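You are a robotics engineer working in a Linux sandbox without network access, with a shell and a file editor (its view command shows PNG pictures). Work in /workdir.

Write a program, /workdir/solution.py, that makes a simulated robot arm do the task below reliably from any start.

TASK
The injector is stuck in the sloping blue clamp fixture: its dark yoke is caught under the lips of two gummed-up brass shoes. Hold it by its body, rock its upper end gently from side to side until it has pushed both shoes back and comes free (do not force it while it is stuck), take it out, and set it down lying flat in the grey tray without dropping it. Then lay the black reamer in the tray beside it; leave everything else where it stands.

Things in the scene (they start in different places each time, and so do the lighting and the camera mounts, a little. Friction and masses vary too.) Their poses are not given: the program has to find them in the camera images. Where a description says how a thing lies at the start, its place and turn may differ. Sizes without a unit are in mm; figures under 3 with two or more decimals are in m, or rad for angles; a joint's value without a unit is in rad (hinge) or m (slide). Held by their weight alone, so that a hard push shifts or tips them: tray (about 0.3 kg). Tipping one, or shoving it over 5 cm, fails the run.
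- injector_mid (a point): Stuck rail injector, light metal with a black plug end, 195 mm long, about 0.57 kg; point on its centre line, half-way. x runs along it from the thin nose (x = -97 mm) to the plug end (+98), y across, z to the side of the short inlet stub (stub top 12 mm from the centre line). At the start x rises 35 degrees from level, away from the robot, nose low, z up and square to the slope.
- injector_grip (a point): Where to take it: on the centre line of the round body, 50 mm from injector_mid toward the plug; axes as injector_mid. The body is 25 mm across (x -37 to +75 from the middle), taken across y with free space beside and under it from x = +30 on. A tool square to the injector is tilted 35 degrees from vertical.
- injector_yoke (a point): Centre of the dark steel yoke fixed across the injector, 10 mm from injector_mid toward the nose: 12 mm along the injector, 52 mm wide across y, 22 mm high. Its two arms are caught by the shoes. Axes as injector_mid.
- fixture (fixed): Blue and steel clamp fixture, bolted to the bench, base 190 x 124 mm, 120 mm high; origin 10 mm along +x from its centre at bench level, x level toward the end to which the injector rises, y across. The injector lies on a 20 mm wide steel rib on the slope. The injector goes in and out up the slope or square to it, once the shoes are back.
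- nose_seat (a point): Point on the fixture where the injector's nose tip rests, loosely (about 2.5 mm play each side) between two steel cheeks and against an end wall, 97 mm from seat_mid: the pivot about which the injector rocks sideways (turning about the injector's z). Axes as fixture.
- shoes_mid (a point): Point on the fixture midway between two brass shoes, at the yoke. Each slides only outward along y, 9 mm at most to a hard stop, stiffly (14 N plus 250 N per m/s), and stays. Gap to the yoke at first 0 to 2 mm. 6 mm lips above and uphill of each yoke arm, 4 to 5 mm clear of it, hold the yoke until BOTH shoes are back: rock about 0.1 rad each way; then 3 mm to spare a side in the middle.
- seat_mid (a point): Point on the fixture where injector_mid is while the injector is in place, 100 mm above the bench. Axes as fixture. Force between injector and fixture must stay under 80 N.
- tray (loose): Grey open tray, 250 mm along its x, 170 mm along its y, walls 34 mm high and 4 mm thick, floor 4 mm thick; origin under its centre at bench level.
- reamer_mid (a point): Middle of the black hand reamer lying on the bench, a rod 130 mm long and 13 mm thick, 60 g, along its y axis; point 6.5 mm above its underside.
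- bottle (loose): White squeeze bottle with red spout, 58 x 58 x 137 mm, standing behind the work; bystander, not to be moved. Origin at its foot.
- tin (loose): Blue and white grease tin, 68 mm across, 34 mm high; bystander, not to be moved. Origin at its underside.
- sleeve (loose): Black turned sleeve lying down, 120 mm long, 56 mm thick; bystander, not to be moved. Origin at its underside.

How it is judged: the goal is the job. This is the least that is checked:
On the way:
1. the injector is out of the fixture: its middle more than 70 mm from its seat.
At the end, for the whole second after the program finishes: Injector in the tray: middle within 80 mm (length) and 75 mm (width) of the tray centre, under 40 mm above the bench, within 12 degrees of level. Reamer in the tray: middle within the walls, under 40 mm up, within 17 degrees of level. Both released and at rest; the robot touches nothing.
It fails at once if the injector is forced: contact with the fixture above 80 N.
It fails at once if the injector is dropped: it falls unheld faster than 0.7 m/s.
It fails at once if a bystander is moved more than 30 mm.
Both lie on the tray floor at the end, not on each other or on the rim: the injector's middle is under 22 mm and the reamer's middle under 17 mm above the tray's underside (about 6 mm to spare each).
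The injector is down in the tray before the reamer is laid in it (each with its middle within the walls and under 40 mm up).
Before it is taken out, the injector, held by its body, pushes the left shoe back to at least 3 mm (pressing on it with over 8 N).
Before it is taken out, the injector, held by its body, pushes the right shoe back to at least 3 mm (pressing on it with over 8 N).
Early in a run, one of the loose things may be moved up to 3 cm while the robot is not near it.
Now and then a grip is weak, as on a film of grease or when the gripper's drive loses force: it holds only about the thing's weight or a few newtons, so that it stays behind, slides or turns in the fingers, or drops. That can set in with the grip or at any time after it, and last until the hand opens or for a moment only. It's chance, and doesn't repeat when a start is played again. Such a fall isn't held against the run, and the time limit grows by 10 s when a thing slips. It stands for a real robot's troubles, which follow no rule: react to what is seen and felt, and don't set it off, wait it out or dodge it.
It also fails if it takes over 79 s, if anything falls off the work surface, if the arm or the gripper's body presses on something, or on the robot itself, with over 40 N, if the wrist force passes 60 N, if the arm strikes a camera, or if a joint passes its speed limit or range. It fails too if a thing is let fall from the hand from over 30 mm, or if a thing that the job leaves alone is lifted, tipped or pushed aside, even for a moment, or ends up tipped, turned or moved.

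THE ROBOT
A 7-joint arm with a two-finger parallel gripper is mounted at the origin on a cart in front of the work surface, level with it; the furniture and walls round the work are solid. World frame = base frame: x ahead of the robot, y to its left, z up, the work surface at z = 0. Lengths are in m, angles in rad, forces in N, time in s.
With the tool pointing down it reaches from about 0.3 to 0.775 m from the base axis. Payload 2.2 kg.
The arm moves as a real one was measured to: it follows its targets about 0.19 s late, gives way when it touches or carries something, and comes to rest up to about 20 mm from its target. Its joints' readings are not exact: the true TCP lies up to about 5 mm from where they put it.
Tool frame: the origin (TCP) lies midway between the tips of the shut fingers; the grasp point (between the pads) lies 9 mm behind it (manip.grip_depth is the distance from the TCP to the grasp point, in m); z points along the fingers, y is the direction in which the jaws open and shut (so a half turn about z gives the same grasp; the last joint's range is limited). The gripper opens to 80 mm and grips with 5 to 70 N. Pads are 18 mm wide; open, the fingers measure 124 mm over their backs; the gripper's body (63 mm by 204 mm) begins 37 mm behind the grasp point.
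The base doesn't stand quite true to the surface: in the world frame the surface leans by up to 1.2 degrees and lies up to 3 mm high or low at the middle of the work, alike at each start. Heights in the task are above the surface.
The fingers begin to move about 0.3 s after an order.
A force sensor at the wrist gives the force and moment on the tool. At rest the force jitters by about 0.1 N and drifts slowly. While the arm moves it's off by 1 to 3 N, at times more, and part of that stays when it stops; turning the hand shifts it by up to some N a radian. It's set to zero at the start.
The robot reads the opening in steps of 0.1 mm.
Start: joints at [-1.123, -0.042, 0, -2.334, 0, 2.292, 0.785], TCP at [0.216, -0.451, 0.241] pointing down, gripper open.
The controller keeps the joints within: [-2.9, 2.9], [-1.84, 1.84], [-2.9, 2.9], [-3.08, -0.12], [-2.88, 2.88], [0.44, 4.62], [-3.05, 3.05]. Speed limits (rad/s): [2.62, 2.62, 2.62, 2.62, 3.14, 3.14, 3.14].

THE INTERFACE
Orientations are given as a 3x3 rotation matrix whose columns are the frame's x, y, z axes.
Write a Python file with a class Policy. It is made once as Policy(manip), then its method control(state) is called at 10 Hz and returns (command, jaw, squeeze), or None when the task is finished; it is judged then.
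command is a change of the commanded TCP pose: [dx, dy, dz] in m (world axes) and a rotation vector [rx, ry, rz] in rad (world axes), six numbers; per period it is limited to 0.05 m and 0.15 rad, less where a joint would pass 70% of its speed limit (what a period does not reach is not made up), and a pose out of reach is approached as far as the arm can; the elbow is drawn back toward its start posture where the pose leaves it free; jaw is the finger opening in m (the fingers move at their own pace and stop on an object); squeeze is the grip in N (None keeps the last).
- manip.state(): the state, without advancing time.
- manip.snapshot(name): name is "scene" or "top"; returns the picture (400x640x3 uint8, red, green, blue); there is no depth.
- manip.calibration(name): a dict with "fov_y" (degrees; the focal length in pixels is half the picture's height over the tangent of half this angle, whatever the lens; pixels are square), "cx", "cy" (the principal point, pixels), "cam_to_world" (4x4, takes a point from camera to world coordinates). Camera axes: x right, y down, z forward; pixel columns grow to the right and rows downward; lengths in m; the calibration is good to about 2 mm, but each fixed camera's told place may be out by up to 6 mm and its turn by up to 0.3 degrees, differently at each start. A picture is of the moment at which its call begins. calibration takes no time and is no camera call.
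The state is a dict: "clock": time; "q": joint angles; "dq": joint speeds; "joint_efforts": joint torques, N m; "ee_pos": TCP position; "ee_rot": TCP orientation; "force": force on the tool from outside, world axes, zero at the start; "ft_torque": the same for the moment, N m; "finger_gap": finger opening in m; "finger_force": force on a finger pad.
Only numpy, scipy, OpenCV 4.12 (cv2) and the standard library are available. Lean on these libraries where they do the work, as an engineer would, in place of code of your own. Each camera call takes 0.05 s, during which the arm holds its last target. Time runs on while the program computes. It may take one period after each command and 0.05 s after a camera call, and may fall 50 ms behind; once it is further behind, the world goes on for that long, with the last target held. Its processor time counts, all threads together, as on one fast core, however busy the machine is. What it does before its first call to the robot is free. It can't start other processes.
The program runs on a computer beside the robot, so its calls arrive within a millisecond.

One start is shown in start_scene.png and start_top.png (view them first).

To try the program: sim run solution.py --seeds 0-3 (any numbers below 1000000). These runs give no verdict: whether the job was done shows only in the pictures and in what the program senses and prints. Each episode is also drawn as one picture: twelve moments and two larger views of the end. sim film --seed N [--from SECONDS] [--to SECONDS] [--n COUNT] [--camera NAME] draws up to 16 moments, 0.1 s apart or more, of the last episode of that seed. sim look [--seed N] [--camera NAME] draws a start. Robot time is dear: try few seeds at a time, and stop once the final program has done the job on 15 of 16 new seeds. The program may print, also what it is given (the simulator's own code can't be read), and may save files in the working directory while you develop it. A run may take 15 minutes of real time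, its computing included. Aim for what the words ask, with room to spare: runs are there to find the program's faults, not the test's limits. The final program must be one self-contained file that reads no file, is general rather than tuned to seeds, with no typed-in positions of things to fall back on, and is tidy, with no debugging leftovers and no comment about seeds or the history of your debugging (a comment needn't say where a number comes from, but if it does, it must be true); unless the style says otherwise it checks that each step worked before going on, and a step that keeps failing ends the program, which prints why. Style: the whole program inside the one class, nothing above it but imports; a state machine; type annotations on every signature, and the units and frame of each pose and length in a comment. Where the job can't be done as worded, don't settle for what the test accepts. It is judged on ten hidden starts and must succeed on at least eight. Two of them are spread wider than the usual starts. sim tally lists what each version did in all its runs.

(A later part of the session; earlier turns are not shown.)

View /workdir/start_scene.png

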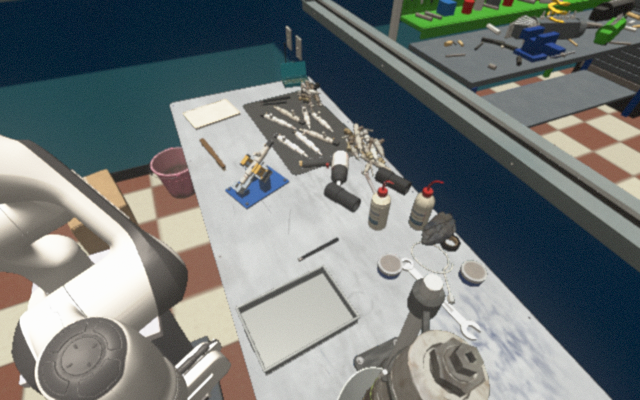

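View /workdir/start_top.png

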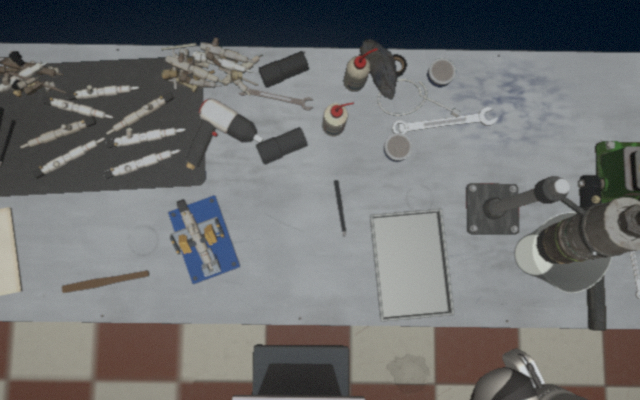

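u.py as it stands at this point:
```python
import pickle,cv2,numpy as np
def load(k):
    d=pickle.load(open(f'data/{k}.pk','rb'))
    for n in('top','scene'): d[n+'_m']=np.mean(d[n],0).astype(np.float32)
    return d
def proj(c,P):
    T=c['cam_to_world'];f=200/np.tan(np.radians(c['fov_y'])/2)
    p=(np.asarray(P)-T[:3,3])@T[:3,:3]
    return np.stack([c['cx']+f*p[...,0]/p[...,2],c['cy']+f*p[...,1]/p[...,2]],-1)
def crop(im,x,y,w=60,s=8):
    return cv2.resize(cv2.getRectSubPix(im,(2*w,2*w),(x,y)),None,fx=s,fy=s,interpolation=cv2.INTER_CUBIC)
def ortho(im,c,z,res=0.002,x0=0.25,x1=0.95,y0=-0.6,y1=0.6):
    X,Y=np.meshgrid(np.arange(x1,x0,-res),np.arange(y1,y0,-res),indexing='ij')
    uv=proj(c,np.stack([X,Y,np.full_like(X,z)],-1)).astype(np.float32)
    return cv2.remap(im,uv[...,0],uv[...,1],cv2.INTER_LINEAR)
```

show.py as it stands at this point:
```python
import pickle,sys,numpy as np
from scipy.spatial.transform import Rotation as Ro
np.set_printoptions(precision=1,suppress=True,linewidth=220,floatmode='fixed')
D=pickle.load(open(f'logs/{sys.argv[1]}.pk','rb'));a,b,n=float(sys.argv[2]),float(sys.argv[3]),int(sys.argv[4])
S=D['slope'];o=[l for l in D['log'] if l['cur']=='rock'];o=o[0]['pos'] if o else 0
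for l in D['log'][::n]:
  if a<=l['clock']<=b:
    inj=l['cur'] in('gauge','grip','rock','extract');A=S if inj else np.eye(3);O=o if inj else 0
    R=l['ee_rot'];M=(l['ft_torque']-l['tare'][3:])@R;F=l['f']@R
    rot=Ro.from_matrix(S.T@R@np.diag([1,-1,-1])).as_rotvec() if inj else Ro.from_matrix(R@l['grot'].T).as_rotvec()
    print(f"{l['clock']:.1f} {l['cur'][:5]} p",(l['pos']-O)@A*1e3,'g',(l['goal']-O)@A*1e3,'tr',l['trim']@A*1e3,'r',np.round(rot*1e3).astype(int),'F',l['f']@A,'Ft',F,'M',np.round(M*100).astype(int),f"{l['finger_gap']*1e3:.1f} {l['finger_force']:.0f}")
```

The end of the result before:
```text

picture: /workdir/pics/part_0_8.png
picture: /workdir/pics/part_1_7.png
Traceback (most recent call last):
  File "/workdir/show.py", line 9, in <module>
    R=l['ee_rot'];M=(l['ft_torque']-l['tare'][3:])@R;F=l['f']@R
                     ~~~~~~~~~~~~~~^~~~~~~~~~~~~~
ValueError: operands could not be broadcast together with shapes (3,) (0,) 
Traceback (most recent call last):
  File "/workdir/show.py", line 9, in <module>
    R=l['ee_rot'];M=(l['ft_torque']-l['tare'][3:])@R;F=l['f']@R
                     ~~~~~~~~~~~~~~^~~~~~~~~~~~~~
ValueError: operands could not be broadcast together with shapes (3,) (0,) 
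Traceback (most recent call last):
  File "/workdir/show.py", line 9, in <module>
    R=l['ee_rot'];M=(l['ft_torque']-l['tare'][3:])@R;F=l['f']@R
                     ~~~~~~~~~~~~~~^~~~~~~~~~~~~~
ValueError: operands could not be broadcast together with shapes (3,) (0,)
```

```bash
cd /workdir; sed -i "s/(l\['ft_torque'\]-l\['tare'\]\[3:\])@R/l['ft_torque']@R/" show.py; python3 show.py 4448424 18 23.2 2 | cut -c1-190; python3 show.py 4448424 29 33 3 | cut -c1-190; echo; python3 show.py 4192776 22.6 26.4 2 | cut -c1-190
python3 - <<'E'
from u import *
D=pickle.load(open('logs/4448424.pk','rb'))
P=D['pics'];print([p[:2] for p in P])
a=[crop(p[2].astype(np.float32)*(1.3 if p[1]=='top' else 1),240,215 if p[1]=='top' else 190,75,5) for p in P[3:7]]
cv2.imwrite('pics/z.png',np.vstack([np.hstack(a[:2]),np.hstack(a[2:])])[...,::-1].clip(0,255).astype(np.uint8))
E
```

View /workdir/pics/z.png

View /workdir/pics/part_0_8.png

View /workdir/pics/part_1_7.png

```text
18.1 extra p [-0.1 -1.2  0.2] g [-0.5 -0.3  0.8] tr [-2.0  5.0  5.0] r [ 10  -7 -11] F [-0.1 -0.5  2.2] Ft [-0.1  0.5 -2.2] M [-22 -88   1] 24.2 70
18.4 extra p [-0.0 -0.2  0.2] g [-0.5 -0.3  4.7] tr [-2.3  5.2  5.0] r [ 8 -5 -2] F [ 0.1 -0.9  0.9] Ft [ 0.1  0.9 -0.9] M [-22 -91  -5] 24.7 5
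18.6 extra p [-0.0  0.2  0.4] g [-0.5 -0.3 10.8] tr [-2.5  4.9  5.9] r [ 7 -5 -1] F [ 0.5 -0.7 -1.0] Ft [0.5 0.8 1.0] M [-17 -82  -6] 24.7 5
18.8 extra p [-0.0  1.4  2.2] g [-0.5 -0.3 16.1] tr [-2.7  4.1  8.5] r [ 6 -4  2] F [ 0.8 -0.3 -3.2] Ft [0.8 0.3 3.2] M [-11 -76  -6] 24.7 5
19.0 extra p [-0.5  1.2  7.8] g [-0.5 -0.3 18.2] tr [-2.7  3.5 11.2] r [ 3 -3 12] F [ 0.1  0.2 -3.1] Ft [ 0.1 -0.2  3.1] M [ -1 -84  -2] 24.6 5
19.2 extra p [-1.4  1.2 15.0] g [ 1.0 -0.3 24.3] tr [-2.3  2.8 12.2] r [ 3 -2 13] F [-0.1 -0.0 -3.6] Ft [-0.1  0.1  3.6] M [  1 -92  -1] 24.6 5
19.4 extra p [-2.2  0.9 20.5] g [ 4.4 -0.3 37.8] tr [-1.3  2.3 11.6] r [ 2  3 11] F [-1.3  0.1 -3.4] Ft [-1.3 -0.1  3.4] M [   3 -113    1] 24.6 5
19.6 extra p [-3.2 -0.2 28.6] g [ 7.1 -0.3 48.6] tr [ 1.4  2.4 12.8] r [ 1 17  7] F [-3.0  0.1 -4.0] Ft [-3.0 -0.1  4.0] M [   2 -155   -2] 24.6 5
19.8 extra p [-0.7 -0.6 40.3] g [ 7.5 -0.3 50.2] tr [ 4.5  2.5 14.6] r [ 1 21  3] F [-3.7 -0.3 -3.5] Ft [-3.6  0.2  3.5] M [  -1 -155    0] 24.6 5
20.0 extra p [ 4.5 -0.1 50.2] g [ 7.5 -0.3 50.2] tr [ 5.6  2.5 14.5] r [0 9 2] F [-3.2 -0.0 -3.2] Ft [-3.2  0.0  3.2] M [ -11 -151   -7] 24.6 5
20.2 extra p [ 6.0  0.9 53.1] g [ 7.5 -0.3 50.2] tr [ 6.2  1.9 13.0] r [2 4 3] F [-2.9  0.4 -3.6] Ft [-2.8 -0.4  3.6] M [   0 -152   -2] 24.6 5
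20.4 carry p [ 494.6 -122.0  171.8] g [ 497.6 -123.1  171.8] tr [-1.3  1.1 13.6] r [  4 -26   3] F [-0.5  0.2 -4.7] Ft [-3.1 -0.3  3.6] M [   0 -153   -1] 24.6 5
20.6 carry p [ 495.7 -123.0  172.3] g [ 497.6 -123.1  175.9] tr [-0.7  0.9 13.2] r [ 16 -94   5] F [-0.9  0.1 -5.2] Ft [-3.6 -0.2  3.9] M [   5 -153   -1] 24.6 5
20.8 carry p [ 499.7 -124.7  173.5] g [ 497.6 -123.1  181.9] tr [-0.7  0.9 13.2] r [  25 -145    5] F [ 0.1 -0.1 -4.7] Ft [-2.2  0.1  4.1] M [  -6 -137   -3] 24.6 5
21.0 carry p [ 504.4 -124.1  177.9] g [ 497.6 -123.1  188.5] tr [-0.7  0.9 13.2] r [  15 -199   -1] F [-0.3 -0.1 -4.8] Ft [-2.3 -0.0  4.2] M [  -5 -114   -3] 24.6 5
21.2 carry p [ 502.3 -120.4  182.3] g [ 497.6 -123.1  194.4] tr [-0.7  0.9 13.2] r [  21 -214    2] F [-0.1  0.5 -5.1] Ft [-1.6 -0.6  4.8] M [  1 -86  -3] 24.6 5
21.4 carry p [ 495.1 -120.4  189.0] g [ 497.6 -123.1  198.5] tr [-0.7  0.9 13.2] r [  25 -179    1] F [-0.3  0.4 -5.4] Ft [-1.4 -0.4  5.3] M [-15 -64  -3] 24.6 5
21.6 carry p [ 493.7 -121.2  196.9] g [ 497.6 -123.1  200.0] tr [-0.7  0.9 13.2] r [  23 -120   -1] F [-0.2 -0.0 -5.9] Ft [-0.9  0.1  5.8] M [ -2 -26   0] 24.6 5
21.8 carry p [ 493.9 -120.6  202.6] g [ 499.3 -107.6  200.0] tr [ 1.7 -0.6 11.6] r [ 19 -78  -2] F [ 0.5 -0.3 -5.1] Ft [0.0 0.4 5.1] M [-3 -8 -2] 24.6 5
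22.0 carry p [ 495.0 -115.6  202.7] g [504.0 -63.6 200.0] tr [ 2.1 -1.3 10.9] r [ 15 -56  -7] F [-0.5 -0.5 -4.6] Ft [-0.9  0.4  4.6] M [-20 -10  -2] 24.6 5
22.2 carry p [500.5 -88.0 200.4] g [510.9   1.2 200.0] tr [ 2.1 -1.3 10.9] r [ 10 -40 -12] F [-0.2 -2.7 -3.2] Ft [-0.7  2.6  3.2] M [-70 -36  -8] 27.1 5
22.4 carry p [507.8 -35.4 201.2] g [518.9  75.6 200.0] tr [ 2.1 -1.3 10.9] r [  6 -37 -14] F [ 0.2 -6.5 -2.8] Ft [-0.8  6.4  2.8] M [-151  -25  -22] 39.7 8
22.6 carry p [512.8  39.8 202.8] g [526.6 146.8 200.0] tr [ 2.1 -1.3 10.9] r [ 11 -32 -16] F [-1.4  0.2 -5.4] Ft [-1.6 -0.3  5.3] M [ 62 -37   8] 25.7 5
22.8 carry p [519.1 124.1 204.1] g [532.5 202.4 200.0] tr [ 2.1 -1.3 10.9] r [ 17 -40  -8] F [ 1.4  2.4 -0.3] Ft [ 1.8 -2.2  0.4] M [15 -8 -1] 6.0 0
23.0 carry p [527.3 182.3 212.0] g [523.1 156.2 218.6] tr [ 2.1 -1.3 10.9] r [ 1 -3  2] F [-0.2  2.1  0.2] Ft [ 0.2 -2.1 -0.1] M [32 -6  0] 0.5 0
23.2 carry p [532.0 172.9 216.5] g [522.2 155.8 238.6] tr [ 2.1 -1.3 10.9] r [  1 -12 -12] F [ 0.5  1.1 -0.0] Ft [ 0.6 -1.0  0.1] M [ -1 -14   0] 0.5 0
29.3 gauge p [ 15.9 282.9 -95.4] g [ 13.7 282.9 -99.1] tr [ 3.1  1.5 -2.7] r [ 89 281 168] F [ 0.3  0.4 -0.0] Ft [ 0.3 -0.3 -0.0] M [  3 -53   0] 0.5 0
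29.6 gauge p [ 14.2 283.1 -98.0] g [  12.4  283.1 -103.4] tr [ 2.6  1.4 -3.4] r [ 89 280 171] F [0.3 0.3 0.1] Ft [ 0.3 -0.3 -0.1] M [  4 -52   1] 0.5 0
29.9 gauge p [  12.2  283.2 -103.2] g [  11.1  283.4 -107.7] tr [ 2.8  1.3 -3.6] r [ 89 280 174] F [-0.1  0.4 -0.5] Ft [ 0.1 -0.4  0.5] M [  5 -52   0] 0.5 0
30.2 gauge p [  11.1  283.5 -107.8] g [   9.8  283.7 -112.0] tr [ 2.8  1.2 -3.6] r [ 90 280 176] F [ 0.5  0.4 -0.1] Ft [ 0.6 -0.3 -0.0] M [  5 -51  -1] 0.5 0
30.5 gauge p [  10.7  283.7 -110.8] g [  10.5  283.6 -109.8] tr [ 2.8  1.2 -3.6] r [ 90 278 177] F [0.7 0.1 3.2] Ft [-0.2 -0.4 -3.2] M [  8 -71  -1] 0.5 1
30.8 gauge p [  10.7  283.7 -110.8] g [  13.2  283.1 -102.1] tr [ 2.7  1.1 -3.1] r [ 90 278 178] F [0.5 0.2 3.5] Ft [-0.4 -0.5 -3.5] M [ 11 -77   0] 0.5 2
31.1 grip p [  11.9  283.7 -110.2] g [  13.5  283.1 -101.2] tr [3.6 0.8 1.9] r [ 90 276 179] F [ 0.2  0.3 -0.5] Ft [ 0.4 -0.2  0.5] M [  4 -54   1] 0.5 0
31.4 grip p [  16.9  283.9 -107.5] g [  13.5  283.1 -101.2] tr [1.7 0.2 6.3] r [ 90 267 178] F [0.5 0.7 0.4] Ft [ 0.5 -0.6 -0.5] M [  4 -53   1] 6.7 0
31.7 grip p [  17.3  283.7 -105.0] g [  13.5  283.1 -101.2] tr [-1.1 -0.2  9.0] r [ 90 266 179] F [0.3 0.7 0.0] Ft [ 0.4 -0.6 -0.1] M [  6 -52   2] 36.2 0
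32.0 grip p [  14.4  283.1 -102.7] g [   9.9  283.8 -112.8] tr [-1.8 -0.3 10.1] r [ 90 270 179] F [0.1 0.5 0.1] Ft [ 0.1 -0.5 -0.0] M [  5 -54   2] 54.8 0
32.3 grip p [  10.5  282.7 -104.2] g [   4.7  284.9 -129.6] tr [-2.3 -0.0  8.3] r [ 90 277 179] F [ 0.8  0.9 -0.3] Ft [ 1.0 -0.8  0.1] M [  5 -49   0] 55.1 0
32.6 grip p [  10.9  283.1 -106.6] g [   4.2  284.9 -131.1] tr [-5.9  1.3 -7.5] r [ 90 275 180] F [ 3.8 -0.0 13.7] Ft [  0.0  -0.9 -14.2] M [ 68 -60   2] 55.1 7
32.9 grip p [  17.7  284.9 -111.6] g [  15.5  284.3 -110.1] tr [ -8.2   1.5 -12.3] r [ 91 264 180] F [ 6.8  0.2 19.8] Ft [  1.5  -1.3 -20.8] M [ 92 -47   3] 55.1 10

22.7 carry p [476.7 201.4 198.2] g [480.4 204.2 200.0] tr [-1.1  1.7 11.9] r [   2 -114    2] F [ 0.2  0.2 -5.5] Ft [-0.4 -0.2  5.5] M [ 4 -6  1] 24.2 70
22.9 carry p [476.6 201.9 203.6] g [482.6 189.7 200.0] tr [1.4 3.2 9.6] r [ -2 -73   6] F [ 0.4  0.1 -5.1] Ft [ 0.0 -0.1  5.1] M [7 8 2] 24.2 70
23.1 carry p [478.1 197.2 202.4] g [488.8 148.2 200.0] tr [1.8 3.8 9.0] r [ -2 -51  14] F [-0.1  0.9 -5.2] Ft [-0.4 -1.0  5.1] M [22  9  4] 24.2 70
23.3 carry p [485.6 170.0 199.5] g [498.0  86.0 200.0] tr [1.8 3.8 9.0] r [ -3 -32  24] F [-1.8  1.8 -3.6] Ft [-1.8 -1.9  3.5] M [ 44 -48  10] 24.8 5
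23.5 carry p [498.4 117.5 197.6] g [508.9  12.8 200.0] tr [1.8 3.8 9.0] r [ -4 -20  30] F [-0.2  1.3 -5.0] Ft [-0.3 -1.3  5.0] M [ 22 -24   2] 26.1 5
23.7 carry p [510.1  42.9 197.1] g [519.8 -60.5 200.0] tr [1.8 3.8 9.0] r [ -7 -19  30] F [ 2.0  0.6 -4.3] Ft [ 1.9 -0.7  4.4] M [10 39  0] 24.6 5
23.9 carry p [514.8 -34.5 199.3] g [ 529.0 -122.6  200.0] tr [1.8 3.8 9.0] r [ -9 -23  25] F [ 0.3 -1.9 -6.7] Ft [0.2 1.9 6.7] M [ -7 -14   1] 24.6 5
24.1 carry p [ 518.9 -100.3  200.7] g [ 535.2 -164.1  200.0] tr [1.8 3.8 9.0] r [-10 -24  18] F [-1.5 -3.0 -5.0] Ft [-1.5  3.0  5.0] M [-10  -2   1] 24.6 5
24.3 carry p [ 526.6 -148.8  201.0] g [ 537.4 -178.7  200.0] tr [1.8 3.8 9.0] r [-11 -25   9] F [ 1.1 -1.6 -4.4] Ft [1.1 1.5 4.4] M [-14  -1   2] 24.6 5
24.5 carry p [ 532.3 -173.6  198.8] g [ 537.4 -178.7  200.0] tr [4.9 3.3 9.5] r [-12 -23   2] F [ 0.6 -1.4 -4.9] Ft [0.6 1.3 4.9] M [-15   1   1] 24.6 5
24.7 carry p [ 536.1 -176.3  197.6] g [ 537.4 -178.7  200.0] tr [ 5.0  2.2 10.7] r [ -9 -14   1] F [ 0.7 -0.3 -6.0] Ft [0.6 0.2 6.0] M [ 2 -1  2] 24.6 5
24.9 lay p [ 538.1 -176.0  198.9] g [ 537.4 -178.7  191.8] tr [ 4.6  0.9 11.1] r [-7 -9  2] F [ 0.5  0.1 -4.7] Ft [ 0.4 -0.1  4.7] M [3 2 1] 24.6 5
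25.1 lay p [ 538.0 -176.2  197.6] g [ 537.4 -178.7  168.8] tr [ 4.3  0.4 11.2] r [-5 -6  1] F [ 0.9 -0.0 -4.8] Ft [ 0.9 -0.1  4.8] M [3 5 2] 24.6 5
25.3 lay p [ 535.1 -176.4  184.7] g [ 537.4 -178.7  135.7] tr [ 4.3  0.4 11.2] r [ 3 13  1] F [ 1.1 -0.1 -3.7] Ft [1.1 0.0 3.7] M [ 3 -5  1] 24.6 5
25.5 lay p [ 539.7 -177.8  162.1] g [ 537.4 -178.7   98.8] tr [ 4.3  0.4 11.2] r [1 4 1] F [2.7 0.8 8.5] Ft [ 2.7 -1.0 -8.5] M [11 40  3] 24.6 5
25.7 lay p [ 550.8 -179.2  153.6] g [ 550.7 -179.2  156.3] tr [ 4.3  0.4 11.2] r [0 0 0] F [ 4.5 -0.5 23.9] Ft [  5.4   0.3 -23.7] M [20 46  3] 24.8 5
25.9 lay p [ 554.7 -178.6  141.3] g [ 550.1 -179.1  173.6] tr [ 4.3  0.4 11.2] r [ 0 -8  1] F [ 0.2 -0.5 -3.3] Ft [0.1 0.4 3.3] M [ -4 -16  -2] 24.6 5
26.1 lay p [ 553.0 -179.3  138.3] g [ 549.4 -178.9  190.9] tr [ 4.3  0.4 11.2] r [ 2 -2 -1] F [ 0.3  0.1 -4.8] Ft [ 0.2 -0.1  4.8] M [ 1 -9  1] 24.6 5
26.3 surve p [ 552.1 -179.3  150.6] g [ 549.3 -178.9  194.2] tr [ 3.4  0.5 24.4] r [ 6 -1 -3] F [ 0.2 -0.9 -5.2] Ft [0.1 0.9 5.3] M [  0 -13   1] 24.6 5
[(0.1, 'top'), (0.1, 'scene'), (18.0917, 'top'), (25.2917, 'top'), (25.2917, 'scene'), (35.8917, 'top'), (35.8917, 'scene'), (46.8667, 'top'), (46.8667, 'scene'), (58.5917, 'top'), (58.5917, 'scene')]
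```

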